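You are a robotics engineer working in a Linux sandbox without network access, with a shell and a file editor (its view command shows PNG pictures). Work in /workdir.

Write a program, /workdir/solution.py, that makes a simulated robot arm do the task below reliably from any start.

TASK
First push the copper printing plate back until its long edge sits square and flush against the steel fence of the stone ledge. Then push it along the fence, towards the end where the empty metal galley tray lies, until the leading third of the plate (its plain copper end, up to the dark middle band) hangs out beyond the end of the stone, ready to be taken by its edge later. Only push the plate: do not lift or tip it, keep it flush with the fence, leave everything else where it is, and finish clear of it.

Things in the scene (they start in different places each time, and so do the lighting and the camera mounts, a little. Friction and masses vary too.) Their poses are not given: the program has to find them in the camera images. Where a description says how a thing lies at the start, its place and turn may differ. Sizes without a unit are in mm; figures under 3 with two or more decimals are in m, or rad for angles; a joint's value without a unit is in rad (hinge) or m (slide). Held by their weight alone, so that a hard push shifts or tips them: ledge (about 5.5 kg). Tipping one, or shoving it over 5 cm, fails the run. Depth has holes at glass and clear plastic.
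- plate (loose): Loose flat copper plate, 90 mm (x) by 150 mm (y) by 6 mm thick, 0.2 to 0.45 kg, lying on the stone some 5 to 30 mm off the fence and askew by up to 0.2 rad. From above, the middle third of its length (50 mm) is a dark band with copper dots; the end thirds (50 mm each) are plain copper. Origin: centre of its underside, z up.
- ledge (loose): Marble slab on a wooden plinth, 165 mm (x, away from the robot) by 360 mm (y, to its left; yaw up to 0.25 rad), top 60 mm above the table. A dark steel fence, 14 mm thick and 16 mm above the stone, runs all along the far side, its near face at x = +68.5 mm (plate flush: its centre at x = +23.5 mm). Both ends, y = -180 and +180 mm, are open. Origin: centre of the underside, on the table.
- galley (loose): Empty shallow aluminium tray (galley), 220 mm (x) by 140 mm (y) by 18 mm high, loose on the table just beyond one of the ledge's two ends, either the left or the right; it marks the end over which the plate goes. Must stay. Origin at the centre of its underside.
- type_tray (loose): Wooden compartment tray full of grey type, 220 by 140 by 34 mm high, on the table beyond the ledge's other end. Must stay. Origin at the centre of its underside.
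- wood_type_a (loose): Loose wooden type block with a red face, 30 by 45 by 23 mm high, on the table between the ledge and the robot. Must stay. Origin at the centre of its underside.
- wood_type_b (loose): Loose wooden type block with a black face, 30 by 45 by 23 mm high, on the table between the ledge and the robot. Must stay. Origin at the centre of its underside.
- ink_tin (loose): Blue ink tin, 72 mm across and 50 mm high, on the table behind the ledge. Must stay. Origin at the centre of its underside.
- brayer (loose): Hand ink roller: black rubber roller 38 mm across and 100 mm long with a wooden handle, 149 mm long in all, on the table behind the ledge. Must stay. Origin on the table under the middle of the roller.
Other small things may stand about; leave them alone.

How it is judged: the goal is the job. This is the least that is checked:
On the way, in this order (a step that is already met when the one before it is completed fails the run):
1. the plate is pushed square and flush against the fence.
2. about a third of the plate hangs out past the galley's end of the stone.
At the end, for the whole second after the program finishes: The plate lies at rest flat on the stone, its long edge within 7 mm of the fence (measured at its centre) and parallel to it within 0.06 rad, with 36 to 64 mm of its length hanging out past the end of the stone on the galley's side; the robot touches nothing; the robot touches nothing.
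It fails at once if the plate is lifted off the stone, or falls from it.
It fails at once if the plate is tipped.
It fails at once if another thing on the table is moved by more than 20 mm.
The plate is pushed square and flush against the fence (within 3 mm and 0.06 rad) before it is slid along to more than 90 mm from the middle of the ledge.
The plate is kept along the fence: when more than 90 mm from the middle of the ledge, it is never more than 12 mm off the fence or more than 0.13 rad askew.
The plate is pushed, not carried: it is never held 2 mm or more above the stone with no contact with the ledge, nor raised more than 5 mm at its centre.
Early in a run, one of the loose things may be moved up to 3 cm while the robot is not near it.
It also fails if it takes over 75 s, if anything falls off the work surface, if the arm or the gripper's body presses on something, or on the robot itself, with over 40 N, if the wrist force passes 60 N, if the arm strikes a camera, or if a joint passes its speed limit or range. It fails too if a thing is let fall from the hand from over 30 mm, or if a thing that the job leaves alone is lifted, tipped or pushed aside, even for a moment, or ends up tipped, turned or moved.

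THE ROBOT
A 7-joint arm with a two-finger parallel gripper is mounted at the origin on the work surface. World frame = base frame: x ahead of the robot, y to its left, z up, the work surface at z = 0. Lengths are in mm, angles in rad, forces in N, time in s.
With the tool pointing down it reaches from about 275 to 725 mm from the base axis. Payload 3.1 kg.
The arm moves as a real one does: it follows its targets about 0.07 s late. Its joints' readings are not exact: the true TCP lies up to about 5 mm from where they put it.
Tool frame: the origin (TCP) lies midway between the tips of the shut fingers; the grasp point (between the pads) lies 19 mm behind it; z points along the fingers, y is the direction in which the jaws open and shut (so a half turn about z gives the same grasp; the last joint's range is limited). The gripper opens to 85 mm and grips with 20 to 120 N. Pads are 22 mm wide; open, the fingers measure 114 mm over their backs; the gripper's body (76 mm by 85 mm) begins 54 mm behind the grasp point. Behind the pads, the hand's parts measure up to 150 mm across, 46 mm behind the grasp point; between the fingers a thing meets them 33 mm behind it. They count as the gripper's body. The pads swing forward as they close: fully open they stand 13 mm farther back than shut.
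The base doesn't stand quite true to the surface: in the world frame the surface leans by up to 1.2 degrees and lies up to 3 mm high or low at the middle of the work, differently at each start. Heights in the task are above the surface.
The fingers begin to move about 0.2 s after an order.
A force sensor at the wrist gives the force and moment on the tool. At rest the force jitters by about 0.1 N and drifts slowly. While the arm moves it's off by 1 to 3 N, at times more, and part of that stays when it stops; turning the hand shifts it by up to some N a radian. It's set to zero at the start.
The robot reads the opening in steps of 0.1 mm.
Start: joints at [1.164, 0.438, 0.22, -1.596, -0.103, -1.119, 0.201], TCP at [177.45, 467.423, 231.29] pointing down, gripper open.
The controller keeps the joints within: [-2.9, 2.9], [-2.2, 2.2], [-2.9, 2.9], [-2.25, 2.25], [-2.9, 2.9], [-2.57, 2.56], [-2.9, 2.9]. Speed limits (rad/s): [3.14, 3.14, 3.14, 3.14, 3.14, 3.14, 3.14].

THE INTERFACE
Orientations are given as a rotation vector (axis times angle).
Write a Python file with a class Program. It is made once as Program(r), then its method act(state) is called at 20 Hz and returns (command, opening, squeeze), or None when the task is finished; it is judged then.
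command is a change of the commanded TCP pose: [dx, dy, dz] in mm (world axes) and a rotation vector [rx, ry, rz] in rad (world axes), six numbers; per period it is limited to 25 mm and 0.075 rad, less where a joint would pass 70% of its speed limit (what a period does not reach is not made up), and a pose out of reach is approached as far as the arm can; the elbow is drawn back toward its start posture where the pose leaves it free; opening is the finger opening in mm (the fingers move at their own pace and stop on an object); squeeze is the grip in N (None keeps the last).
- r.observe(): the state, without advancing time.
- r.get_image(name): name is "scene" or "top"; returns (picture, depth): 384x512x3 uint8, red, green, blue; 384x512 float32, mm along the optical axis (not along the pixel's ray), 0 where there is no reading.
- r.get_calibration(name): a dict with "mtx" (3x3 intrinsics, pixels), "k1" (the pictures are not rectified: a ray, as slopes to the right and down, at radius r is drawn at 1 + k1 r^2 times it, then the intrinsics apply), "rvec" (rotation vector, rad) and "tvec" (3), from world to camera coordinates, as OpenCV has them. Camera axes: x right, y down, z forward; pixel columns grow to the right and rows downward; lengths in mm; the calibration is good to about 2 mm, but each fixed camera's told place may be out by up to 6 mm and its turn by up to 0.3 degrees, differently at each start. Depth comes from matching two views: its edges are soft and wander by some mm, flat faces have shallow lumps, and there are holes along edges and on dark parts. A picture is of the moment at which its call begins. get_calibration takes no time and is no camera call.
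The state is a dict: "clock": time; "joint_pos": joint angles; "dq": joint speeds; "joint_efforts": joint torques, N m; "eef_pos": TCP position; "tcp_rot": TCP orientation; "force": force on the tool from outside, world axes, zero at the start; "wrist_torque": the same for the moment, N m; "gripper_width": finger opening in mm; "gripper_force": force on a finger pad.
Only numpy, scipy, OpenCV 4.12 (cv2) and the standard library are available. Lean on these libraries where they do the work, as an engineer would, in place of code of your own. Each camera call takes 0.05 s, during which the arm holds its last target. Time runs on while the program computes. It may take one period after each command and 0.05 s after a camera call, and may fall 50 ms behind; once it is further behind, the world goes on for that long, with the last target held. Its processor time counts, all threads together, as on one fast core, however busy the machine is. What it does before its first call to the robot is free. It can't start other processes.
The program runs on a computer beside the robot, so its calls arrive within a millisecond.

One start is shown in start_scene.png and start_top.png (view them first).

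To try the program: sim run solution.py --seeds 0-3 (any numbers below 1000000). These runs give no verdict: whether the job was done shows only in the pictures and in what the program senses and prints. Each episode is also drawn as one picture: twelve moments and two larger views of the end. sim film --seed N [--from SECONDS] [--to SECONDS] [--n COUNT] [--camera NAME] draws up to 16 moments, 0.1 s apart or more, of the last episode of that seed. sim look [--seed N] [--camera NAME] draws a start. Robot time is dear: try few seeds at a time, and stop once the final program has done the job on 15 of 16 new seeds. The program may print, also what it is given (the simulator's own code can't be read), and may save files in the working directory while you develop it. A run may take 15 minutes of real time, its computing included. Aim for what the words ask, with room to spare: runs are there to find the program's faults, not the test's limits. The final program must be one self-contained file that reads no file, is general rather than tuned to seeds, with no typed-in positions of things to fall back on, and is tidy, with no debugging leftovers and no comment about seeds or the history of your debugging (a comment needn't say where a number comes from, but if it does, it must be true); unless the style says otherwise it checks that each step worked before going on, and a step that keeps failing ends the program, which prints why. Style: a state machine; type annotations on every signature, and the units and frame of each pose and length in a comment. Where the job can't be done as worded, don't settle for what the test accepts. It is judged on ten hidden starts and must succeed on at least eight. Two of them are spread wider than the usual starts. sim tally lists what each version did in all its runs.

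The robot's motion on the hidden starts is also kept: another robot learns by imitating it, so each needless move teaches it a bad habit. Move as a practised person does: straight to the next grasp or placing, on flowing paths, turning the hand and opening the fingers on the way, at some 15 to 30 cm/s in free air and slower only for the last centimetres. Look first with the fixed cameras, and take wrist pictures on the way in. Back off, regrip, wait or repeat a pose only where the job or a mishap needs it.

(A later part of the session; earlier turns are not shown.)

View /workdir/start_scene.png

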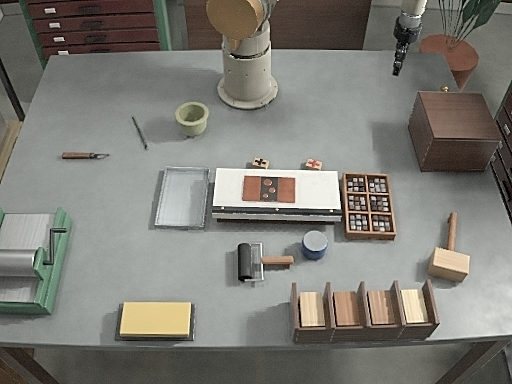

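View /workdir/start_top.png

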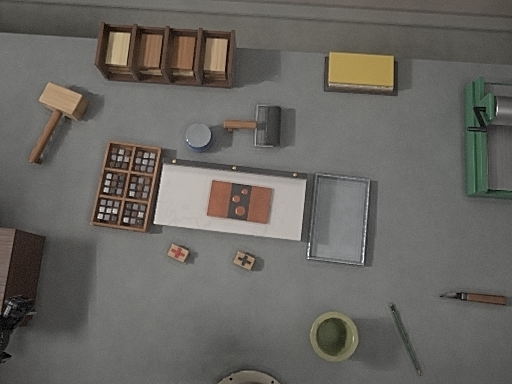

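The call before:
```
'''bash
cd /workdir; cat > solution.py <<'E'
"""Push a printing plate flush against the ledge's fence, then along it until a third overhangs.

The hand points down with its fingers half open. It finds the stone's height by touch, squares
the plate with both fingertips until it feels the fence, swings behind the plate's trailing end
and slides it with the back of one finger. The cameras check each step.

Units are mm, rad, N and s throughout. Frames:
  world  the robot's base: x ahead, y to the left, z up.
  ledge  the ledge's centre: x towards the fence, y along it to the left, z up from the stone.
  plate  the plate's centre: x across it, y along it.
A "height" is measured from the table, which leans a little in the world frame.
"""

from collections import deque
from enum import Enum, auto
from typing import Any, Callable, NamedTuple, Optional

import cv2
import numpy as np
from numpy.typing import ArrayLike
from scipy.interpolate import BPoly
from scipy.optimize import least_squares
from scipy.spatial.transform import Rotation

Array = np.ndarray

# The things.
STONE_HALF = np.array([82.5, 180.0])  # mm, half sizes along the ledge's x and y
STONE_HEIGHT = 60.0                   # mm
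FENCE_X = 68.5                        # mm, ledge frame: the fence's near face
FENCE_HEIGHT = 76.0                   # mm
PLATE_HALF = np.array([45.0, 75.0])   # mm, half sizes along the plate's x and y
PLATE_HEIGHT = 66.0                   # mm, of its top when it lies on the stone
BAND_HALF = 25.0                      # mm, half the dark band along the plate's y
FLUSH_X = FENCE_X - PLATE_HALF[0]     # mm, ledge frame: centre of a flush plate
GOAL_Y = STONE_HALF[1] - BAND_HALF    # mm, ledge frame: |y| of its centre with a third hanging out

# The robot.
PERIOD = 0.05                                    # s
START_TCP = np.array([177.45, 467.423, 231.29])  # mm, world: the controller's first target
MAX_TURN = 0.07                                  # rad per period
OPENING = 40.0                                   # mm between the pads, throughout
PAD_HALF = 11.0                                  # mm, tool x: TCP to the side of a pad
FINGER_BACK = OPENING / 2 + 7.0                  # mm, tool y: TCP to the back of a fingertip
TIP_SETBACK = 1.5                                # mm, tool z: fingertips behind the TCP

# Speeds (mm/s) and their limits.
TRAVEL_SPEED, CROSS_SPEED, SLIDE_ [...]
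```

```text
seed 0: ran (23.05 s)
  peaks (forces smoothed over 0.04 s; joint_speed as a share of its limit): {'wrist_N': 27.39, 'joint_speed': 0.19}
  printed:
    Trying again: the slide jammed.
    Trying again: the plate is 6.3 mm off the fence, 0.041 rad askew and hangs out by 51.7 mm.
    Done: the plate is 0.1 mm off the fence, -0.006 rad askew and hangs out by 53.6 mm.
    id 9729
seed 1: ran (11.0 s, 0.05 s of it while the program computed)
  peaks (forces smoothed over 0.04 s; joint_speed as a share of its limit): {'wrist_N': 18.46, 'joint_speed': 0.22}
  printed:
    Done: the plate is -0.3 mm off the fence, -0.010 rad askew and hangs out by 55.0 mm.
    id 33509
seed 0 drawn, picture: /workdir/pics/film_11_0.png
seed 1 drawn, picture: /workdir/pics/film_11_1.png
2 run
33509 L [470.3  76.6] -0.05 P [-16.0 -37.1] -0.14 s+1 T 9.7 | dz 6.4 (sc-top -2.0) dx 6.6 dy 0.0 | Ftouch 17 Ffence 8 cross 3 slideFz 10.4 Fxy 10.0 wdFz 0.9| hsq 0.6..1.7 hsl 1.0..4.6 rise 1.4 cpu 79
      APPR:(-15.7 -37.4 -0.138; ledge moved 0.0) RELE:(23.8 -31.3 0.002; ledge moved 0.0) SLID:None WITH:(23.8 160.0 -0.010; ledge moved 0.6)
9729 L [575.8  16.3] 0.11 P [-2.6 73.7] 0.12 s-1 T 21.7 | dz -1.5 (sc-top 5.9) dx 4.3 dy 0.9 | Ftouch 12 Ffence 9 cross 4 slideFz 28.3 Fxy 16.9 wdFz 33.6| hsq -0.1..1.7 hsl 0.2..4.0 rise 0.0 cpu 69
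      APPR:(-2.7 73.5 0.118; ledge moved 0.2) RELE:(23.4 69.1 -0.001; ledge moved 0.1) WITH:(22.9 54.6 0.007; ledge moved 0.2) APPR:(23.0 54.3 0.008; ledge moved 0.1) RELE:(23.4 54.4 0.002; ledge moved 0.2) SLID:(18.6 -118.6 0.053; ledge moved 0.2) WITH:(17.2 -156.7 0.041; ledge moved 0.2) APPR:(17.2 -156.9 0.043; ledge moved 0.3) RELE:(23.1 -159.1 -0.005; ledge moved 0.7) SLID:(23.5 -158.4 -0.005; ledge moved 0.2) WITH:(23.4 -158.6 -0.006; ledge moved 0.2)
1.80 APPROACH ref [-111.2  128.0  102.2] tcp [-128.5  151.5  116.4] F [ 1.6 -1.1 -0.1] dip 0.0 rise 0.0 v 280
1.85 APPROACH ref [-104.6  117.6   95.8] tcp [-121.4  140.2  111.4] F [ 3.3 -2.2 -0.4] dip 0.0 rise 0.0 v 280
1.90 APPROACH ref [-98.1 107.6  88.6] tcp [-114.4  128.3  106.1] F [ 3.2 -2.7  0.5] dip 0.0 rise 0.0 v 280
1.95 APPROACH ref [-92.0  98.1  80.4] tcp [-107.7  116.8  100.1] F [ 4.3 -3.4 -0.0] dip 0.0 rise 0.0 v 280
2.00 APPROACH ref [-86.3  89.3  71.3] tcp [-101.2  106.9   93.1] F [ 2.8 -3.1  1.0] dip 0.0 rise 0.0 v 280
2.05 APPROACH ref [-81.4  81.6  61.3] tcp [-95.0  97.9  85.1] F [ 4.3 -2.6  0.9] dip 0.0 rise 0.0 v 273
2.10 APPROACH ref [-77.8  75.9  51.7] tcp [-89.3  89.5  76.1] F [ 2.5 -2.5  1.6] dip 0.0 rise 0.0 v 236
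2.15 APPROACH ref [-75.2  71.9  42.9] tcp [-84.1  81.4  66.3] F [ 2.5 -2.1 -0.4] dip 0.0 rise 0.0 v 201
2.20 TOUCH    ref [-73.5  69.3  35.2] tcp [-80.3  74.4  56.1] F [ 1.9 -4.0 -0.1] dip 0.0 rise 0.0 v 166
2.30 TOUCH    ref [-72.5  67.8  29.0] tcp [-78.6  67.4  40.9] F [-1.8 -0.7 -2.4] dip 0.0 rise 0.0 v 131
2.35 TOUCH    ref [-71.9  66.8  24.0] tcp [-74.5  68.2  39.1] F [0.1 1.0 1.5] dip 0.0 rise 0.0 v 103
2.40 TOUCH    ref [-71.6  66.3  20.0] tcp [-70.5  68.1  34.0] F [ 1.4  0.2 -0.4] dip 0.0 rise 0.0 v 81
2.45 TOUCH    ref [-71.4  66.0  16.9] tcp [-69.8  67.3  27.6] F [ 0.1  0.1 -1.2] dip 0.0 rise 0.0 v 63
2.50 TOUCH    ref [-71.3  65.8  14.4] tcp [-69.5  67.1  22.7] F [-0.0 -0.2 -0.0] dip 0.0 rise 0.0 v 50
2.55 TOUCH    ref [-71.2  65.7  12.5] tcp [-70.2  66.8  18.5] F [-0.0 -0.1 -0.4] dip 0.0 rise 0.0 v 39
2.60 TOUCH    ref [-71.2  65.6  10.9] tcp [-70.8  66.4  15.4] F [-0.5 -0.5 -0.2] dip 0.0 rise 0.0 v 30
2.65 TOUCH    ref [-71.1  65.6   9.7] tcp [-70.7  66.2  13.4] F [ 0.4 -0.1  0.2] dip 0.0 rise 0.0 v 24
2.70 TOUCH    ref [-71.1  65.6   8.8] tcp [-70.7  66.1  11.8] F [-0.0  0.2 -0.2] dip 0.0 rise 0.0 v 19
2.75 TOUCH    ref [-71.1  65.6   8.1] tcp [-70.6  66.0  10.6] F [0.1 0.1 0.0] dip 0.0 rise 0.0 v 15
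2.80 TOUCH    ref [-71.1  65.6   7.4] tcp [-70.5  66.0   9.7] F [ 0.4 -0.1  0.2] dip 0.0 rise 0.0 v 13
2.85 TOUCH    ref [-71.1  65.6   6.8] tcp [-70.6  65.9   8.8] F [-0.0 -0.3  0.5] dip 0.0 rise 0.0 v 13
2.90 TOUCH    ref [-71.1  65.6   6.1] tcp [-70.7  65.8   8.1] F [ 0.2 -0.3  0.5] dip 0.0 rise 0.0 v 13
2.95 TOUCH    ref [-71.1  65.6   5.5] tcp [-70.7  65.8   7.4] F [0.1 0.1 0.3] dip 0.0 rise 0.0 v 13
3.00 TOUCH    ref [-71.1  65.6   4.8] tcp [-70.8  65.7   6.7] F [-0.3 -0.6  0.2] dip 0.0 rise 0.0 v 13
3.05 TOUCH    ref [-71.1  65.6   4.2] tcp [-70.8  65.7   6.0] F [-0.0 -0.1  0.1] dip 0.0 rise 0.0 v 13
3.10 TOUCH    ref [-71.1  65.6   3.5] tcp [-70.9  65.6   5.2] F [0.2 0.5 0.0] dip 0.0 rise 0.0 v 13
3.15 TOUCH    ref [-71.1  65.6   2.9] tcp [-70.9  65.6   4.5] F [ 0.0  0.1 -0.5] dip 0.0 rise 0.0 v 13
3.20 TOUCH    ref [-71.1  65.6   2.2] tcp [-71.0  65.6   3.8] F [-0.3  0.0 -0.1] dip 0.0 rise 0.0 v 13
3.25 TOUCH    ref [-71.1  65.6   1.6] tcp [-71.0  65.6   3.1] F [-0.0  0.0  0.1] dip 0.0 rise 0.0 v 13
3.30 TOUCH    ref [-71.1  65.6   0.9] tcp [-71.0  65.6   2.4] F [-0.0  0.0 -0.1] dip 0.0 rise 0.0 v 13
3.35 TOUCH    ref [-71.1  65.6   0.3] tcp [-71.1  65.6   1.8] F [-0.2 -0.1  0.1] dip 0.0 rise 0.0 v 13
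3.40 TOUCH    ref [-71.1  65.6  -0.4] tcp [-71.1  65.6   1.1] F [-0.2  0.0  0.0] dip 0.0 rise 0.0 v 13
3.45 TOUCH    ref [-71.1  65.6  -1.0] tcp [-71.1  65.6   0.4] F [-0.1  0.1  0.0] dip 0.0 rise 0.0 v 13
3.50 TOUCH    ref [-71.1  65.6  -1.7] tcp [-71.1  65.6  -0.2] F [ 0.2  0.4 -0.2] dip 0.0 rise 0.0 v 13
3.55 TOUCH    ref [-71.1  65.6  -2.3] tcp [-71.1  65.6  -0.9] F [ 0.2 -0.1 -0.2] dip 0.0 rise 0.0 v 13
3.60 SQUARE   ref [-68.7  65.8   1.7] tcp [-71.1  65.6   0.0] F [-0.7  1.3  8.9] dip 0.0 rise 0.0 v 69
3.65 SQUARE   ref [-66.0  66.1   1.7] tcp [-71.1  65.5  -0.0] F [-2.7  1.9 11.5] dip 0.0 rise 0.0 v 55
3.70 SQUARE   ref [-63.3  66.3   1.7] tcp [-71.1  65.5   0.0] F [-5.3  1.7 11.7] dip 0.0 rise 0.0 v 55
3.75 SQUARE   ref [-60.5  66.6   1.7] tcp [-70.4  65.6   0.1] F [-4.8 -0.2  2.2] dip 0.0 rise 0.0 v 55
3.80 SQUARE   ref [-57.8  66.8   1.7] tcp [-66.3  66.0   0.5] F [ 0.9 -0.2  0.3] dip 0.0 rise 0.0 v 55
3.85 SQUARE   ref [-55.1  67.1   1.7] tcp [-62.5  66.3   0.7] F [ 0.5 -0.2  0.1] dip 0.0 rise 0.0 v 55
3.90 SQUARE   ref [-52.3  67.3   1.7] tcp [-59.1  66.7   0.8] F [ 0.6 -0.5 -0.9] dip 0.0 rise 0.0 v 55
3.95 SQUARE   ref [-49.6  67.6   1.7] tcp [-56.3  67.0   0.7] F [ 0.2  0.3 -0.5] dip 0.0 rise 0.0 v 55
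4.00 SQUARE   ref [-47.0  67.8   1.7] tcp [-54.1  67.1   0.4] F [-1.2  0.1 -0.1] dip 0.0 rise 0.0 v 52
4.05 SQUARE   ref [-45.0  68.0   1.7] tcp [-51.6  67.5   0.3] F [-0.3 -0.2  0.4] dip 0.0 rise 0.0 v 39
4.10 SQUARE   ref [-43.5  68.1   1.7] tcp [-48.9  67.8   0.4] F [-0.6 -0.6  0.3] dip 0.0 rise 0.0 v 31
4.15 SQUARE   ref [-42.3  68.2   1.7] tcp [-46.2  68.1   0.5] F [-0.1 -0.6 -0.7] dip 0.0 rise 0.0 v 24
4.20 SQUARE   ref [-41.4  68.3   1.7] tcp [-44.2  68.3   0.7] F [ 0.2 -0.5 -0.3] dip 0.0 rise 0.0 v 19
4.25 SQUARE   ref [-40.6  68.4   1.7] tcp [-42.8  68.3   0.9] F [-0.2 -0.5 -0.4] dip 0.0 rise 0.0 v 15
4.30 SQUARE   ref [-40.0  68.4   1.7] tcp [-42.0  68.3   1.1] F [-0.3 -0.3 -0.6] dip 0.0 rise 0.0 v 13
4.35 SQUARE   ref [-39.3  68.4   1.7] tcp [-41.2  68.3   1.2] F [-0.5 -0.5 -1.0] dip 0.0 rise 0.0 v 13
4.40 SQUARE   ref [-38.7  68.4   1.7] tcp [-40.5  68.3   1.4] F [-0.9  0.0 -0.7] dip 0.0 rise 0.0 v 13
4.45 SQUARE   ref [-38.0  68.4   1.7] tcp [-39.8  68.3   1.5] F [-0.4  0.1 -1.0] dip 0.0 rise 0.0 v 13
4.50 SQUARE   ref [-37.4  68.4   1.7] tcp [-39.1  68.3   1.6] F [-0.4 -0.2 -0.8] dip 0.0 rise 0.0 v 13
4.55 SQUARE   ref [-36.7  68.4   1.7] tcp [-38.4  68.3   1.6] F [-0.2  0.2 -0.8] dip 0.0 rise 0.0 v 13
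4.60 SQUARE   ref [-36.1  68.4   1.7] tcp [-37.6  68.3   1.7] F [-0.2  0.0 -0.8] dip 0.0 rise 0.0 v 13
4.65 SQUARE   ref [-35.4  68.4   1.7] tcp [-37.0  68.4   1.7] F [-0.3 -0.1 -0.9] dip 0.0 rise 0.0 v 13
4.70 SQUARE   ref [-34.8  68.4   1.7] tcp [-36.3  68.4   1.7] F [-0.7 -0.3 -0.6] dip 0.0 rise 0.0 v 13
4.75 SQUARE   ref [-34.1  68.4   1.7] tcp [-35.6  68.4   1.7] F [-0.7 -0.5 -0.3] dip 0.0 rise 0.0 v 13
4.80 SQUARE   ref [-33.5  68.4   1.7] tcp [-35.0  68.4   1.7] F [-0.6 -0.2 -1.0] dip 0.0 rise 0.0 v 13
4.85 SQUARE   ref [-32.8  68.4   1.7] tcp [-34.3  68.4   1.7] F [-0.5 -0.5 -1.0] dip 0.0 rise 0.0 v 13
4.90 SQUARE   ref [-32.2  68.4   1.7] tcp [-33.6  68.4   1.7] F [-0.3 -0.3 -0.7] dip 0.0 rise 0.0 v 13
4.95 SQUARE   ref [-31.5  68.4   1.7] tcp [-33.0  68.4   1.7] F [-0.3  0.0 -0.8] dip 0.0 rise 0.0 v 13
5.00 SQUARE   ref [-30.9  68.4   1.7] tcp [-32.3  68.4   1.7] F [-0.4 -0.3 -0.6] dip 0.0 rise 0.0 v 13
5.05 SQUARE   ref [-30.2  68.4   1.7] tcp [-31.7  68.4   1.7] F [-0.7 -0.3 -0.7] dip 0.0 rise 0.0 v 13
5.10 SQUARE   ref [-29.6  68.4   1.7] tcp [-31.0  68.4   1.7] F [-0.8 -0.1 -1.0] dip 0.0 rise 0.0 v 13
5.15 SQUARE   ref [-28.9  68.4   1.7] tcp [-30.4  68.4   1.7] F [-1.1 -0.3 -1.1] dip 0.0 rise 0.0 v 13
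5.20 SQUARE   ref [-28.3  68.4   1.7] tcp [-29.7  68.3   1.7] F [-0.8 -0.6 -0.8] dip 0.0 rise 0.0 v 13
5.25 SQUARE   ref [-27.6  68.4   1.7] tcp [-29.1  68.3   1.7] F [-0.8 -1.0 -0.4] dip 0.0 rise 0.0 v 13
5.30 SQUARE   ref [-27.0  68.4   1.7] tcp [-28.7  68.2   1.6] F [-1.7 -0.6 -0.1] dip 0.0 rise 0.0 v 13
5.35 SQUARE   ref [-26.3  68.4   1.7] tcp [-28.4  68.1   1.6] F [-2.6 -0.7  1.4] dip 0.0 rise 0.0 v 13
5.40 SQUARE   ref [-25.7  68.4   1.7] tcp [-28.3  68.0   1.5] F [-5.3 -0.1  2.4] dip 0.0 rise 0.0 v 13
5.45 RELEASE  ref [-31.5  68.0   2.4] tcp [-28.2  68.0   1.4] F [-7.5 -0.4  4.6] dip 0.0 rise 0.0 v 119
5.50 RELEASE  ref [-34.2  68.0   3.1] tcp [-28.2  68.0   1.4] F [-9.3 -0.1  7.1] dip 0.0 rise 0.0 v 55
5.55 RELEASE  ref [-36.2  68.0   3.7] tcp [-28.7  68.0   1.0] F [ 1.7 -0.3  0.8] dip 0.0 rise 0.0 v 43
5.60 CROSS    ref [-37.0  69.9   7.3] tcp [-32.1  68.2   0.4] F [-0.5 -0.3  0.9] dip 0.0 rise 0.0 v 83
5.70 CROSS    ref [-37.7  73.7  11.7] tcp [-37.3  67.0   1.8] F [-1.1 -0.7 -0.2] dip 0.0 rise 0.0 v 117
5.75 CROSS    ref [-37.7  79.6  16.0] tcp [-37.0  67.0   3.6] F [-0.2 -1.5 -1.5] dip 0.0 rise 0.0 v 147
5.80 CROSS    ref [-36.7  87.6  20.1] tcp [-36.1  68.5   8.3] F [ 1.4 -2.1 -0.4] dip 0.0 rise 0.0 v 182
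5.85 CROSS    ref [-34.7  96.8  23.3] tcp [-37.1  72.7  13.9] F [ 0.7 -2.0  0.2] dip 0.0 rise 0.0 v 200
5.90 CROSS    ref [-32.1 106.1  25.7] tcp [-38.7  79.5  18.5] F [-1.4 -3.3  1.0] dip 0.0 rise 0.0 v 200
5.95 CROSS    ref [-29.0 115.4  27.5] tcp [-37.4  89.6  22.5] F [ 1.0 -1.5  1.3] dip 0.0 rise 0.0 v 200
6.00 CROSS    ref [-25.5 124.7  28.6] tcp [-34.6 101.5  25.5] F [1.3 0.7 1.4] dip 0.0 rise 0.0 v 200
6.05 CROSS    ref [-21.7 133.9  29.3] tcp [-31.3 112.4  28.0] F [-0.3  0.2 -0.7] dip 0.0 rise 0.0 v 200
6.10 CROSS    ref [-17.7 143.1  29.3] tcp [-26.6 122.0  31.6] F [0.6 0.2 1.4] dip 0.0 rise 0.0 v 200
6.15 CROSS    ref [-13.4 152.1  28.8] tcp [-21.9 131.3  33.6] F [-0.1 -0.0  1.5] dip 0.0 rise 0.0 v 200
6.20 CROSS    ref [ -8.8 160.9  27.6] tcp [-18.1 140.4  33.8] F [-0.5 -0.4  0.5] dip 0.0 rise 0.0 v 200
6.25 CROSS    ref [ -4.1 169.5  25.4] tcp [-13.9 149.5  33.4] F [-1.1 -0.8  0.6] dip 0.0 rise 0.0 v 200
6.30 CROSS    ref [  0.6 177.5  22.1] tcp [ -9.5 158.4  32.2] F [-1.3 -1.5  0.4] dip 0.0 rise 0.0 v 196
6.35 CROSS    ref [  4.3 183.3  18.2] tcp [ -4.9 167.2  30.3] F [-0.7 -0.5  1.0] dip 0.0 rise 0.0 v 158
6.40 CROSS    ref [  7.1 186.9  14.0] tcp [  0.1 175.6  27.4] F [ 0.1  0.1 -0.3] dip 0.0 rise 0.0 v 124
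6.45 CROSS    ref [  9.0 188.6   9.8] tcp [  4.4 183.0  23.4] F [ 0.6  1.1 -0.1] dip 0.0 rise 0.0 v 98
6.50 CROSS    ref [ 10.2 188.7   6.0] tcp [  7.4 188.0  18.6] F [-0.3  1.0 -0.4] dip 0.0 rise 0.0 v 79
6.55 CROSS    ref [ 10.7 187.3   3.2] tcp [  8.6 189.8  13.5] F [-0.2  0.1 -0.3] dip 0.0 rise 0.0 v 64
6.60 CROSS    ref [ 10.8 185.0   1.8] tcp [  8.0 188.9   8.4] F [-0.3 -0.8 -0.7] dip 0.0 rise 0.0 v 54
6.65 CROSS    ref [ 10.8 184.1   1.7] tcp [  7.7 188.3   4.2] F [-0.2 -1.2 -1.6] dip 0.0 rise 0.0 v 18
6.70 SLIDE    ref [ 10.8 180.6   1.7] tcp [  9.3 188.7   2.5] F [ 1.0  0.7 -0.7] dip 0.4 rise 0.0 v 71
6.75 SLIDE    ref [ 10.9 176.1   1.7] tcp [ 10.9 187.0   2.7] F [ 0.4 -0.1  0.2] dip 0.8 rise 0.0 v 90
6.80 SLIDE    ref [ 10.9 171.6   1.7] tcp [ 11.6 184.3   2.6] F [0.5 0.2 0.8] dip 1.0 rise 0.0 v 90
6.85 SLIDE    ref [ 11.0 167.1   1.7] tcp [ 10.8 180.2   0.8] F [1.1 0.3 0.6] dip 0.7 rise 0.0 v 90
6.90 SLIDE    ref [ 11.0 162.6   1.7] tcp [ 11.2 177.6   0.5] F [-3.9 14.3  7.5] dip 0.5 rise 0.1 v 90
6.95 WITHDRAW ref [ 11.0 164.4   1.7] tcp [ 11.1 172.9   0.1] F [-8.0 22.6 33.6] dip 0.3 rise 0.1 v 35
7.00 WITHDRAW ref [ 11.0 167.9   1.9] tcp [ 11.3 167.7   0.2] F [-1.2  7.4 19.8] dip 0.2 rise 0.1 v 70
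7.05 WITHDRAW ref [ 11.0 172.9   3.4] tcp [ 11.8 163.7   0.6] F [ 3.3 -5.5  2.1] dip 0.2 rise 0.1 v 105
7.10 WITHDRAW ref [ 11.0 177.0   6.4] tcp [ 11.5 163.1   0.4] F [-2.6 -2.8  3.7] dip 0.1 rise 0.1 v 104
7.15 WITHDRAW ref [ 11.0 180.9  11.7] tcp [ 10.9 165.0   0.3] F [ 1.7 -2.2  2.4] dip 0.1 rise 0.1 v 132
7.20 WITHDRAW ref [ 11.0 184.3  19.2] tcp [  8.5 169.0   0.9] F [-0.8 -1.2 -1.7] dip 0.1 rise 0.1 v 167
7.25 WITHDRAW ref [ 11.0 187.3  28.7] tcp [  7.1 174.8   4.6] F [-0.9  0.4 -3.1] dip 0.0 rise 0.1 v 200
7.30 WITHDRAW ref [ 11.0 189.6  38.4] tcp [  7.8 180.3  12.3] F [-0.2  0.3 -1.7] dip 0.0 rise 0.1 v 200
7.35 WITHDRAW ref [ 11.0 191.4  48.2] tcp [  9.0 184.5  22.4] F [1.2 0.2 0.4] dip 0.0 rise 0.1 v 200
7.40 WITHDRAW ref [ 11.0 192.6  56.2] tcp [ 10.1 187.1  33.4] F [-0.0  0.8  1.1] dip 0.0 rise 0.1 v 163
7.45 WITHDRAW ref [ 11.0 193.5  62.5] tcp [ 10.9 188.6  44.1] F [-0.3  1.4  0.4] dip 0.0 rise 0.1 v 128
7.50 WITHDRAW ref [ 11.0 194.1  67.1] tcp [ 11.8 189.8  53.8] F [-0.1  0.1  1.0] dip 0.0 rise 0.1 v 93
7.55 WITHDRAW ref [ 11.0 194.4  70.0] tcp [ 12.4 190.8  61.4] F [ 1.1 -0.1  0.7] dip 0.0 rise 0.1 v 58
7.60 WITHDRAW ref [ 11.0 194.5  71.0] tcp [ 12.4 191.9  66.7] F [ 0.2 -0.1  0.4] dip 0.0 rise 0.1 v 21
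7.65 WITHDRAW ref [ 11.0 194.6  71.7] tcp [ 12.1 193.0  69.9] F [-0.4 -0.4  0.6] dip 0.0 rise 0.1 v 13
7.70 APPROACH ref [ 10.0 192.3  71.7] tcp [ 11.7 194.0  71.2] F [0.2 0.1 0.3] dip 0.0 rise 0.1 v 52
7.80 APPROACH ref [  8.4 188.3  71.7] tcp [ 10.6 194.7  70.9] F [ 0.4  0.1 -0.5] dip 0.0 rise 0.1 v 87
7.85 APPROACH ref [  6.1 182.6  71.6] tcp [ 10.4 194.9  71.1] F [ 1.3  0.2 -0.2] dip 0.0 rise 0.1 v 122
7.90 APPROACH ref [  3.1 175.3  71.4] tcp [  8.7 193.9  71.6] F [0.3 1.4 0.6] dip 0.0 rise 0.1 v 157
7.95 APPROACH ref [ -0.5 166.4  71.0] tcp [  6.6 190.5  71.5] F [0.6 2.0 0.4] dip 0.0 rise 0.1 v 192
8.00 APPROACH ref [ -4.7 155.9  70.3] tcp [  3.4 183.3  71.1] F [-0.7  0.6 -0.4] dip 0.0 rise 0.1 v 227
8.05 APPROACH ref [ -9.7 143.8  69.1] tcp [ -0.1 173.6  71.0] F [ 0.0  0.9 -1.0] dip 0.0 rise 0.1 v 262
8.10 APPROACH ref [-14.9 131.0  67.4] tcp [ -3.9 163.0  70.7] F [0.5 0.4 0.7] dip 0.0 rise 0.1 v 280
8.15 APPROACH ref [-20.1 118.2  65.0] tcp [ -8.3 151.4  69.9] F [-1.1 -0.3 -0.1] dip 0.0 rise 0.1 v 280
8.20 APPROACH ref [-25.2 105.6  61.8] tcp [-13.2 138.4  68.7] F [-0.9  1.0  0.5] dip 0.0 rise 0.1 v 280
8.25 APPROACH ref [-30.2  93.3  57.5] tcp [-18.4 124.9  66.8] F [ 0.5 -1.3  0.1] dip 0.0 rise 0.1 v 280
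8.30 APPROACH ref [-34.8  82.0  52.1] tcp [-23.4 111.6  64.1] F [ 0.9 -1.2  0.4] dip 0.0 rise 0.1 v 269
8.35 APPROACH ref [-38.5  72.9  46.0] tcp [-28.1  99.0  60.4] F [-1.4 -1.8  1.4] dip 0.0 rise 0.1 v 232
< truncated lines 149-269 >
...1   1.7] tcp [ 13.7 -13.1   1.1] F [0.4 1.6 0.8] dip 1.0 rise 0.4 v 90
14.55 FINISH   ref [ 13.4 -27.6   1.7] tcp [ 13.2 -17.5   0.7] F [0.2 1.1 0.2] dip 0.7 rise 0.4 v 90
14.65 FINISH   ref [ 13.5 -32.1   1.7] tcp [ 13.2 -25.9   1.4] F [-0.5 -1.8 -0.0] dip 0.5 rise 0.4 v 90
14.70 FINISH   ref [ 13.5 -36.6   1.7] tcp [ 13.4 -27.0   1.6] F [-0.0  1.5 -0.8] dip 0.3 rise 0.4 v 90
14.75 FINISH   ref [ 13.6 -41.1   1.7] tcp [ 13.7 -29.0   1.6] F [-0.0  2.5 -0.7] dip 0.2 rise 0.4 v 90
14.80 FINISH   ref [ 13.6 -45.6   1.7] tcp [ 13.7 -34.0   1.8] F [-0.2  1.1 -0.4] dip 0.2 rise 0.4 v 90
14.85 FINISH   ref [ 13.7 -50.1   1.7] tcp [ 13.7 -39.7   2.0] F [-0.6  0.5 -1.2] dip 0.1 rise 0.4 v 90
14.90 FINISH   ref [ 13.7 -52.5   1.7] tcp [ 13.7 -44.9   2.1] F [-0.8  0.1 -1.2] dip 0.1 rise 0.4 v 48
14.95 FINISH   ref [ 13.7 -53.5   1.7] tcp [ 13.6 -49.7   2.0] F [-0.4  0.2 -0.7] dip 0.1 rise 0.4 v 20
15.00 FINISH   ref [ 13.7 -53.9   1.7] tcp [ 13.5 -53.7   2.0] F [-0.4 -0.8 -0.7] dip 0.0 rise 0.4 v 7
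15.05 WITHDRAW ref [ 13.7 -52.1   1.7] tcp [ 13.4 -55.8   2.0] F [-0.3 -1.0  0.1] dip 0.0 rise 0.4 v 35
15.10 WITHDRAW ref [ 13.7 -48.7   1.9] tcp [ 13.5 -55.7   2.0] F [-0.1 -0.0  0.2] dip 0.0 rise 0.4 v 70
15.15 WITHDRAW ref [ 13.7 -43.7   3.4] tcp [ 13.7 -54.7   2.0] F [-0.4  0.9 -0.3] dip 0.0 rise 0.4 v 105
15.20 WITHDRAW ref [ 13.7 -39.5   6.4] tcp [ 13.7 -54.2   2.0] F [-0.4 -1.7 -0.2] dip 0.0 rise 0.4 v 103
15.25 WITHDRAW ref [ 13.7 -35.7  11.7] tcp [ 14.2 -50.7   1.9] F [ 0.5 -1.5 -0.5] dip 0.0 rise 0.4 v 131
15.30 WITHDRAW ref [ 13.7 -32.2  19.2] tcp [ 13.9 -43.9   2.6] F [-0.2  0.6 -2.3] dip 0.0 rise 0.4 v 166
15.35 WITHDRAW ref [ 13.7 -29.2  28.7] tcp [ 12.6 -38.1   6.5] F [ 0.2  0.2 -2.7] dip 0.0 rise 0.4 v 200
15.40 WITHDRAW ref [ 13.7 -27.0  38.4] tcp [ 11.9 -34.0  13.8] F [ 0.4 -0.2 -0.5] dip 0.0 rise 0.4 v 200
15.45 WITHDRAW ref [ 13.7 -25.1  48.2] tcp [ 10.9 -30.6  23.3] F [0.6 0.9 0.2] dip 0.0 rise 0.4 v 200
15.50 WITHDRAW ref [ 13.7 -23.9  56.2] tcp [ 10.4 -27.7  33.6] F [0.0 0.0 0.6] dip 0.0 rise 0.4 v 163
15.55 WITHDRAW ref [ 13.7 -23.0  62.5] tcp [ 10.9 -25.8  44.2] F [-0.7 -0.6 -0.6] dip 0.0 rise 0.4 v 128
15.60 WITHDRAW ref [ 13.7 -22.4  67.1] tcp [ 12.0 -24.7  54.0] F [ 0.9 -0.7  1.2] dip 0.0 rise 0.4 v 93
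15.65 WITHDRAW ref [ 13.7 -22.1  70.0] tcp [ 12.8 -23.9  61.7] F [ 0.8 -1.2  0.5] dip 0.0 rise 0.4 v 58
15.70 WITHDRAW ref [ 13.7 -22.0  71.0] tcp [ 13.1 -23.3  67.0] F [0.0 0.0 0.9] dip 0.0 rise 0.4 v 21
15.75 WITHDRAW ref [ 13.7 -21.9  71.7] tcp [ 13.3 -22.6  70.2] F [ 0.6 -0.3  0.6] dip 0.0 rise 0.4 v 13
15.80 APPROACH ref [ 12.6 -24.6  71.7] tcp [ 13.4 -22.4  71.5] F [0.2 0.4 0.4] dip 0.0 rise 0.4 v 52
15.90 APPROACH ref [ 10.7 -28.5  71.7] tcp [ 12.7 -22.0  71.2] F [-0.2  0.0 -0.7] dip 0.0 rise 0.4 v 87
15.95 APPROACH ref [  8.1 -34.0  71.6] tcp [ 12.9 -21.7  71.4] F [ 0.3  0.5 -0.2] dip 0.0 rise 0.4 v 122
16.00 APPROACH ref [  4.7 -41.1  71.4] tcp [ 12.5 -22.2  71.7] F [1.2 1.8 0.3] dip 0.0 rise 0.4 v 157
16.05 APPROACH ref [  0.6 -49.8  71.0] tcp [ 10.4 -25.9  72.0] F [0.4 0.8 0.1] dip 0.0 rise 0.4 v 192
16.10 APPROACH ref [ -4.3 -60.1  70.3] tcp [  7.4 -32.9  71.8] F [ 1.6  1.1 -0.0] dip 0.0 rise 0.4 v 227
16.15 APPROACH ref [ -9.9 -71.8  69.1] tcp [  2.8 -42.6  71.4] F [ 1.1  0.9 -1.0] dip 0.0 rise 0.4 v 262
16.20 APPROACH ref [-15.9 -84.4  67.4] tcp [ -2.3 -53.7  71.0] F [-0.1 -0.4 -1.1] dip 0.0 rise 0.4 v 280
16.25 APPROACH ref [-21.8 -96.8  65.0] tcp [ -7.5 -65.4  70.2] F [ 0.8 -0.5 -0.1] dip 0.0 rise 0.4 v 280
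16.30 APPROACH ref [ -27.7 -109.0   61.8] tcp [-13.2 -78.0  68.9] F [ 0.5 -0.7 -0.2] dip 0.0 rise 0.4 v 280
16.35 APPROACH ref [ -33.4 -121.0   57.6] tcp [-19.3 -91.3  66.9] F [ 0.3 -1.0  0.0] dip 0.0 rise 0.4 v 280
16.40 APPROACH ref [ -38.7 -132.1   52.2] tcp [ -25.3 -104.3   64.1] F [-1.9 -1.1  1.0] dip 0.0 rise 0.4 v 270
16.45 APPROACH ref [ -43.0 -141.1   46.2] tcp [ -30.9 -116.7   61.0] F [-2.3 -0.7 -0.5] dip 0.0 rise 0.4 v 233
16.50 APPROACH ref [ -46.2 -147.8   39.8] tcp [ -35.4 -128.9   58.3] F [-0.3 -0.4  1.2] dip 0.0 rise 0.4 v 198
16.55 TOUCH    ref [ -48.4 -152.5   33.5] tcp [ -39.4 -139.4   53.9] F [-0.8 -0.9  0.7] dip 0.0 rise 0.4 v 163
16.65 TOUCH    ref [ -49.8 -155.4   28.0] tcp [ -47.7 -150.3   42.3] F [-2.1 -1.2 -1.2] dip 0.0 rise 0.4 v 129
16.70 TOUCH    ref [ -50.7 -157.2   23.4] tcp [ -46.2 -150.5   39.2] F [0.5 2.5 0.9] dip 0.0 rise 0.4 v 101
16.75 TOUCH    ref [ -51.2 -158.2   19.7] tcp [ -45.5 -152.1   33.6] F [1.8 2.0 0.1] dip 0.0 rise 0.4 v 79
16.80 TOUCH    ref [ -51.4 -158.8   16.6] tcp [ -48.3 -154.8   26.8] F [ 0.8  0.6 -1.4] dip 0.0 rise 0.4 v 62
16.85 TOUCH    ref [ -51.6 -159.2   14.2] tcp [ -50.6 -156.6   21.5] F [ 0.0 -0.2 -0.5] dip 0.0 rise 0.4 v 49
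16.90 TOUCH    ref [ -51.7 -159.4   12.3] tcp [ -51.5 -157.3   17.5] F [ 0.8  0.3 -0.9] dip 0.0 rise 0.4 v 38
16.95 TOUCH    ref [ -51.7 -159.4   10.8] tcp [ -51.6 -157.7   14.7] F [ 0.0 -0.2 -0.2] dip 0.0 rise 0.4 v 30
17.00 TOUCH    ref [ -51.7 -159.5    9.7] tcp [ -51.2 -158.0   13.0] F [0.0 0.0 0.2] dip 0.0 rise 0.4 v 23
17.05 TOUCH    ref [ -51.8 -159.5    8.8] tcp [ -51.1 -158.4   11.6] F [ 0.2 -0.2  0.3] dip 0.0 rise 0.4 v 18
17.10 TOUCH    ref [ -51.8 -159.5    8.0] tcp [ -51.2 -158.8   10.6] F [0.1 0.3 0.4] dip 0.0 rise 0.4 v 14
17.15 TOUCH    ref [ -51.8 -159.5    7.4] tcp [ -51.3 -159.1    9.7] F [-0.4  0.2  0.3] dip 0.0 rise 0.4 v 13
17.20 TOUCH    ref [ -51.8 -159.5    6.7] tcp [ -51.4 -159.3    8.9] F [ 0.1 -0.1 -0.0] dip 0.0 rise 0.4 v 13
17.25 TOUCH    ref [ -51.8 -159.5    6.1] tcp [ -51.4 -159.4    8.3] F [-0.5  0.1  0.1] dip 0.0 rise 0.4 v 13
17.30 TOUCH    ref [ -51.8 -159.5    5.4] tcp [ -51.5 -159.6    7.6] F [-0.4  0.1 -0.1] dip 0.0 rise 0.4 v 13
17.35 TOUCH    ref [ -51.8 -159.5    4.8] tcp [ -51.5 -159.7    7.0] F [-0.0 -0.0 -0.3] dip 0.0 rise 0.4 v 13
17.40 TOUCH    ref [ -51.8 -159.5    4.1] tcp [ -51.6 -159.9    6.2] F [-0.2  0.0 -0.0] dip 0.0 rise 0.4 v 13
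17.45 TOUCH    ref [ -51.8 -159.5    3.5] tcp [ -51.8 -160.0    5.5] F [ 0.1 -0.0 -0.1] dip 0.0 rise 0.4 v 13
17.50 TOUCH    ref [ -51.8 -159.5    2.8] tcp [ -51.9 -160.1    4.8] F [0.1 0.1 0.0] dip 0.0 rise 0.4 v 13
17.55 TOUCH    ref [ -51.8 -159.5    2.2] tcp [ -51.9 -160.2    4.1] F [ 0.3  0.3 -0.4] dip 0.0 rise 0.4 v 13
17.60 TOUCH    ref [ -51.8 -159.5    1.5] tcp [ -52.0 -160.3    3.4] F [ 0.1  0.1 -0.4] dip 0.0 rise 0.4 v 13
17.65 TOUCH    ref [ -51.8 -159.5    0.9] tcp [ -52.1 -160.5    2.8] F [ 0.1  0.2 -0.2] dip 0.0 rise 0.4 v 13
17.70 TOUCH    ref [ -51.8 -159.5    0.2] tcp [ -52.1 -160.6    2.1] F [-0.3  0.0  0.2] dip 0.0 rise 0.4 v 13
17.75 TOUCH    ref [ -51.8 -159.5   -0.4] tcp [ -52.2 -160.7    1.4] F [0.0 0.0 0.0] dip 0.0 rise 0.4 v 13
17.80 TOUCH    ref [ -51.8 -159.5   -1.1] tcp [ -52.2 -160.8    0.8] F [0.2 0.1 0.4] dip 0.0 rise 0.4 v 13
17.85 SQUARE   ref [ -49.4 -158.9    1.7] tcp [ -52.2 -160.9    0.0] F [-1.6  3.1  9.9] dip 0.0 rise 0.0 v 77
17.90 SQUARE   ref [ -46.9 -158.3    1.7] tcp [ -52.2 -160.9   -0.1] F [-3.1  4.4 20.4] dip 0.0 rise 0.0 v 53
17.95 SQUARE   ref [ -45.0 -157.8    1.7] tcp [ -52.2 -160.9    0.0] F [-2.8  2.6  8.5] dip 0.0 rise 0.0 v 39
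18.00 SQUARE   ref [ -43.5 -157.4    1.7] tcp [ -50.7 -160.5    0.2] F [-1.1  0.3 -0.5] dip 0.0 rise 0.0 v 31
18.05 SQUARE   ref [ -42.3 -157.1    1.7] tcp [ -47.5 -159.9    0.7] F [-0.2 -0.3  0.4] dip 0.0 rise 0.0 v 24
18.10 SQUARE   ref [ -41.3 -156.9    1.7] tcp [ -44.8 -159.1    0.8] F [ 0.1 -0.4  0.1] dip 0.0 rise 0.0 v 19
18.15 SQUARE   ref [ -40.6 -156.7    1.7] tcp [ -43.2 -158.6    0.8] F [-0.0 -0.3 -0.3] dip 0.0 rise 0.0 v 15
18.20 SQUARE   ref [ -40.0 -156.7    1.7] tcp [ -42.3 -158.2    0.8] F [ 0.0 -0.6 -0.4] dip 0.0 rise 0.0 v 13
18.25 SQUARE   ref [ -39.3 -156.7    1.7] tcp [ -41.9 -158.1    0.9] F [-0.4 -0.5 -0.1] dip 0.0 rise 0.0 v 13
18.30 SQUARE   ref [ -38.7 -156.7    1.7] tcp [ -41.5 -158.2    1.1] F [ 0.5 -0.5  0.1] dip 0.0 rise 0.0 v 13
18.35 SQUARE   ref [ -38.0 -156.7    1.7] tcp [ -41.0 -158.4    1.4] F [ 0.2 -0.4  0.1] dip 0.0 rise 0.0 v 13
18.40 SQUARE   ref [ -37.4 -156.7    1.7] tcp [ -40.3 -158.5    1.6] F [ 0.1 -0.4  0.2] dip 0.0 rise 0.0 v 13
18.45 SQUARE   ref [ -36.7 -156.7    1.7] tcp [ -39.4 -158.2    1.6] F [-0.3 -0.5  0.2] dip 0.0 rise 0.0 v 13
18.50 SQUARE   ref [ -36.1 -156.7    1.7] tcp [ -38.4 -157.5    1.6] F [-0.2 -0.4 -0.1] dip 0.0 rise 0.0 v 13
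18.55 SQUARE   ref [ -35.4 -156.7    1.7] tcp [ -37.5 -157.0    1.6] F [-0.1 -0.0  0.3] dip 0.0 rise 0.0 v 13
18.60 SQUARE   ref [ -34.8 -156.7    1.7] tcp [ -36.6 -157.0    1.6] F [-0.4  0.1  0.2] dip 0.0 rise 0.0 v 13
18.65 SQUARE   ref [ -34.1 -156.7    1.7] tcp [ -35.9 -156.9    1.6] F [-0.0 -0.0 -0.4] dip 0.0 rise 0.0 v 13
18.70 SQUARE   ref [ -33.5 -156.7    1.7] tcp [ -35.2 -156.9    1.6] F [ 0.3 -0.4 -0.1] dip 0.0 rise 0.0 v 13
18.75 SQUARE   ref [ -32.8 -156.7    1.7] tcp [ -34.8 -156.8    1.6] F [-0.8 -0.2  0.4] dip 0.0 rise 0.0 v 13
18.80 SQUARE   ref [ -32.2 -156.7    1.7] tcp [ -34.1 -156.8    1.6] F [-0.7  0.2  0.2] dip 0.0 rise 0.0 v 13
18.85 SQUARE   ref [ -31.5 -156.7    1.7] tcp [ -33.3 -156.8    1.6] F [-0.7  0.1  0.1] dip 0.0 rise 0.0 v 13
18.90 SQUARE   ref [ -30.9 -156.7    1.7] tcp [ -32.6 -156.7    1.6] F [-0.4 -0.2  0.1] dip 0.0 rise 0.0 v 13
18.95 SQUARE   ref [ -30.2 -156.7    1.7] tcp [ -31.9 -156.7    1.6] F [-0.4  0.1 -0.1] dip 0.0 rise 0.0 v 13
19.00 SQUARE   ref [ -29.6 -156.7    1.7] tcp [ -31.2 -156.7    1.6] F [-0.8 -0.7  0.0] dip 0.0 rise 0.0 v 13
19.05 SQUARE   ref [ -28.9 -156.7    1.7] tcp [ -30.5 -156.7    1.6] F [-0.5 -0.4  0.1] dip 0.0 rise 0.0 v 13
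19.10 SQUARE   ref [ -28.3 -156.7    1.7] tcp [ -29.8 -156.7    1.6] F [-0.5 -0.3  0.1] dip 0.0 rise 0.0 v 13
19.15 SQUARE   ref [ -27.6 -156.7    1.7] tcp [ -29.1 -156.7    1.6] F [-0.6 -0.4  0.2] dip 0.0 rise 0.0 v 13
19.20 SQUARE   ref [ -27.0 -156.7    1.7] tcp [ -28.5 -156.7    1.6] F [-0.7 -0.2  0.3] dip 0.0 rise 0.0 v 13
19.25 SQUARE   ref [ -26.3 -156.7    1.7] tcp [ -27.9 -156.6    1.6] F [-1.6  0.4  0.4] dip 0.0 rise 0.0 v 13
19.30 SQUARE   ref [ -25.7 -156.7    1.7] tcp [ -27.4 -156.6    1.6] F [-1.9  0.5  0.8] dip 0.0 rise 0.0 v 13
19.35 SQUARE   ref [ -25.0 -156.7    1.7] tcp [ -27.4 -156.6    1.5] F [-3.7  0.5  1.6] dip 0.0 rise 0.0 v 13
19.40 RELEASE  ref [ -30.6 -156.6    2.4] tcp [ -27.3 -156.6    1.5] F [-5.7  0.7  2.9] dip 0.0 rise 0.0 v 112
19.45 RELEASE  ref [ -33.2 -156.6    3.1] tcp [ -27.2 -156.6    1.4] F [-7.2  0.9  5.3] dip 0.0 rise 0.0 v 55
19.50 RELEASE  ref [ -35.3 -156.6    3.7] tcp [ -27.6 -156.4    1.1] F [ 0.4 -1.2  1.0] dip 0.0 rise 0.0 v 43
19.55 CROSS    ref [ -36.1 -154.7    7.3] tcp [ -30.2 -155.2    0.4] F [ 0.3 -0.6 -1.3] dip 0.0 rise 0.0 v 83
19.65 CROSS    ref [ -36.7 -151.0   11.7] tcp [ -35.9 -154.7    1.6] F [-0.6 -0.1 -0.0] dip 0.0 rise 0.0 v 117
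19.70 CROSS    ref [ -36.7 -145.2   16.1] tcp [ -36.5 -154.8    3.4] F [-0.2 -1.1 -2.1] dip 0.0 rise 0.0 v 146
19.75 CROSS    ref [ -35.7 -137.2   20.2] tcp [ -35.8 -153.6    8.0] F [-0.6 -2.1 -0.5] dip 0.0 rise 0.0 v 181
19.80 CROSS    ref [ -33.6 -128.1   23.5] tcp [ -35.4 -149.4   14.0] F [-0.7 -1.2  0.1] dip 0.0 rise 0.0 v 200
19.85 CROSS    ref [ -30.9 -118.8   25.9] tcp [ -35.0 -142.1   19.4] F [-1.4 -2.2 -0.7] dip 0.0 rise 0.0 v 200
19.90 CROSS    ref [ -27.7 -109.5   27.6] tcp [ -33.0 -132.3   23.9] F [-2.6 -1.4  0.7] dip 0.0 rise 0.0 v 200
19.95 CROSS    ref [ -24.1 -100.3   28.7] tcp [ -29.8 -121.7   27.2] F [-0.1 -1.2  1.1] dip 0.0 rise 0.0 v 200
20.00 CROSS    ref [-20.1 -91.1  29.3] tcp [ -27.5 -111.9   28.9] F [1.2 0.0 0.2] dip 0.0 rise 0.0 v 200
20.05 CROSS    ref [-15.9 -82.1  29.3] tcp [ -26.3 -102.6   29.3] F [-1.0 -1.2 -1.0] dip 0.0 rise 0.0 v 200
20.10 CROSS    ref [-11.5 -73.1  28.6] tcp [-23.8 -93.4  29.5] F [-0.1 -1.8 -1.2] dip 0.0 rise 0.0 v 200
20.15 CROSS    ref [ -6.8 -64.4  27.2] tcp [-19.1 -84.2  31.2] F [-0.3 -1.8  0.7] dip 0.0 rise 0.0 v 200
20.20 CROSS    ref [ -2.0 -56.0  24.7] tcp [-13.1 -74.8  32.8] F [ 0.0 -0.8  1.9] dip 0.0 rise 0.0 v 200
20.25 CROSS    ref [  2.6 -48.7  21.2] tcp [ -7.8 -65.7  32.3] F [-0.2 -0.2  0.6] dip 0.0 rise 0.0 v 185
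20.30 CROSS    ref [  6.1 -43.6  17.1] tcp [ -2.9 -57.2  30.3] F [0.3 0.3 0.7] dip 0.0 rise 0.0 v 148
20.35 CROSS    ref [  8.7 -40.6  12.9] tcp [  1.9 -49.1  27.1] F [0.2 0.3 0.5] dip 0.0 rise 0.0 v 116
20.40 CROSS    ref [ 10.4 -39.4   8.7] tcp [  5.5 -42.4  22.6] F [0.6 1.1 1.0] dip 0.0 rise 0.0 v 92
20.45 CROSS    ref [ 11.3 -39.8   5.1] tcp [  7.4 -38.4  17.3] F [0.3 1.7 0.3] dip 0.0 rise 0.0 v 75
20.50 CROSS    ref [ 11.7 -41.5   2.6] tcp [  8.3 -37.1  11.6] F [-0.6  0.4 -0.5] dip 0.0 rise 0.0 v 61
20.55 CROSS    ref [ 11.7 -43.9   1.7] tcp [  9.3 -37.9   6.6] F [ 0.3 -0.3 -0.7] dip 0.0 rise 0.0 v 52
20.60 CROSS    ref [ 11.7 -44.1   1.7] tcp [  9.5 -39.0   2.8] F [ 0.7 -1.0 -0.9] dip 0.0 rise 0.0 v 3
20.65 SLIDE    ref [ 11.8 -47.6   1.7] tcp [  9.7 -39.6   0.8] F [ 0.5  0.5 -1.0] dip 0.0 rise 0.0 v 70
20.70 FINISH   ref [ 11.8 -43.1   1.7] tcp [  9.9 -41.8   0.7] F [ 0.2 -0.4 -1.2] dip 0.0 rise 0.0 v 90
20.80 FINISH   ref [ 11.8 -40.1   1.7] tcp [ 11.6 -47.1   2.1] F [ 0.4 -1.6  0.5] dip 0.2 rise 0.0 v 61
20.85 FINISH   ref [ 11.8 -39.0   1.7] tcp [ 11.1 -47.4   1.8] F [-1.2 -2.0  0.4] dip 0.2 rise 0.0 v 21
20.90 FINISH   ref [ 11.8 -38.3   1.7] tcp [ 12.5 -44.5   1.8] F [ 0.6 -0.5 -0.7] dip 0.2 rise 0.0 v 13
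20.95 WITHDRAW ref [ 11.8 -36.6   1.7] tcp [ 13.6 -41.6   1.9] F [-0.1  0.2  0.4] dip 0.1 rise 0.0 v 35
21.00 WITHDRAW ref [ 11.8 -33.1   1.9] tcp [ 13.6 -40.3   1.8] F [ 0.1 -0.2  0.3] dip 0.1 rise 0.0 v 70
21.05 WITHDRAW ref [ 11.8 -28.1   3.4] tcp [ 12.8 -39.5   1.3] F [-0.3 -1.2  0.1] dip 0.1 rise 0.0 v 105
21.10 WITHDRAW ref [ 11.8 -24.0   6.4] tcp [ 12.1 -36.9   0.7] F [ 0.8 -1.6  0.3] dip 0.0 rise 0.0 v 104
21.15 WITHDRAW ref [ 11.8 -20.1  11.7] tcp [ 11.3 -31.8   0.4] F [ 0.2 -0.6 -0.8] dip 0.0 rise 0.0 v 131
21.20 WITHDRAW ref [ 11.8 -16.7  19.2] tcp [ 12.0 -25.7   2.3] F [ 0.6 -0.3 -0.7] dip 0.0 rise 0.0 v 167
21.25 WITHDRAW ref [ 11.8 -13.7  28.7] tcp [ 12.3 -20.8   7.2] F [ 2.3  0.3 -0.8] dip 0.0 rise 0.0 v 200
21.30 WITHDRAW ref [ 11.8 -11.4  38.4] tcp [ 10.5 -17.6  14.4] F [ 0.1  1.0 -1.3] dip 0.0 rise 0.0 v 200
21.35 WITHDRAW ref [11.8 -9.6 48.2] tcp [  8.8 -14.7  23.4] F [-0.8 -0.4 -0.4] dip 0.0 rise 0.0 v 200
21.40 WITHDRAW ref [11.8 -8.3 56.2] tcp [  9.1 -11.9  33.8] F [ 0.1  1.4 -0.5] dip 0.0 rise 0.0 v 163
21.45 WITHDRAW ref [11.8 -7.5 62.5] tcp [ 10.0 -10.0  44.6] F [-0.2 -0.5  0.6] dip 0.0 rise 0.0 v 128
21.50 WITHDRAW ref [11.8 -6.9 67.1] tcp [11.1 -8.8 54.3] F [ 0.1 -0.0  0.3] dip 0.0 rise 0.0 v 93
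21.55 WITHDRAW ref [11.8 -6.5 70.0] tcp [11.7 -8.0 62.0] F [-1.0  0.8  1.5] dip 0.0 rise 0.0 v 58
21.60 WITHDRAW ref [11.8 -6.4 71.0] tcp [11.9 -7.3 67.3] F [0.4 0.0 1.2] dip 0.0 rise 0.0 v 21
21.65 WITHDRAW ref [11.8 -6.3 71.7] tcp [11.9 -6.6 70.4] F [0.1 0.6 1.0] dip 0.0 rise 0.0 v 13
21.70 END      ref [11.7 -6.3 71.7] tcp [11.8 -5.9 71.5] F [ 0.0 -0.3  0.7] dip 0.0 rise 0.0 v 0
```

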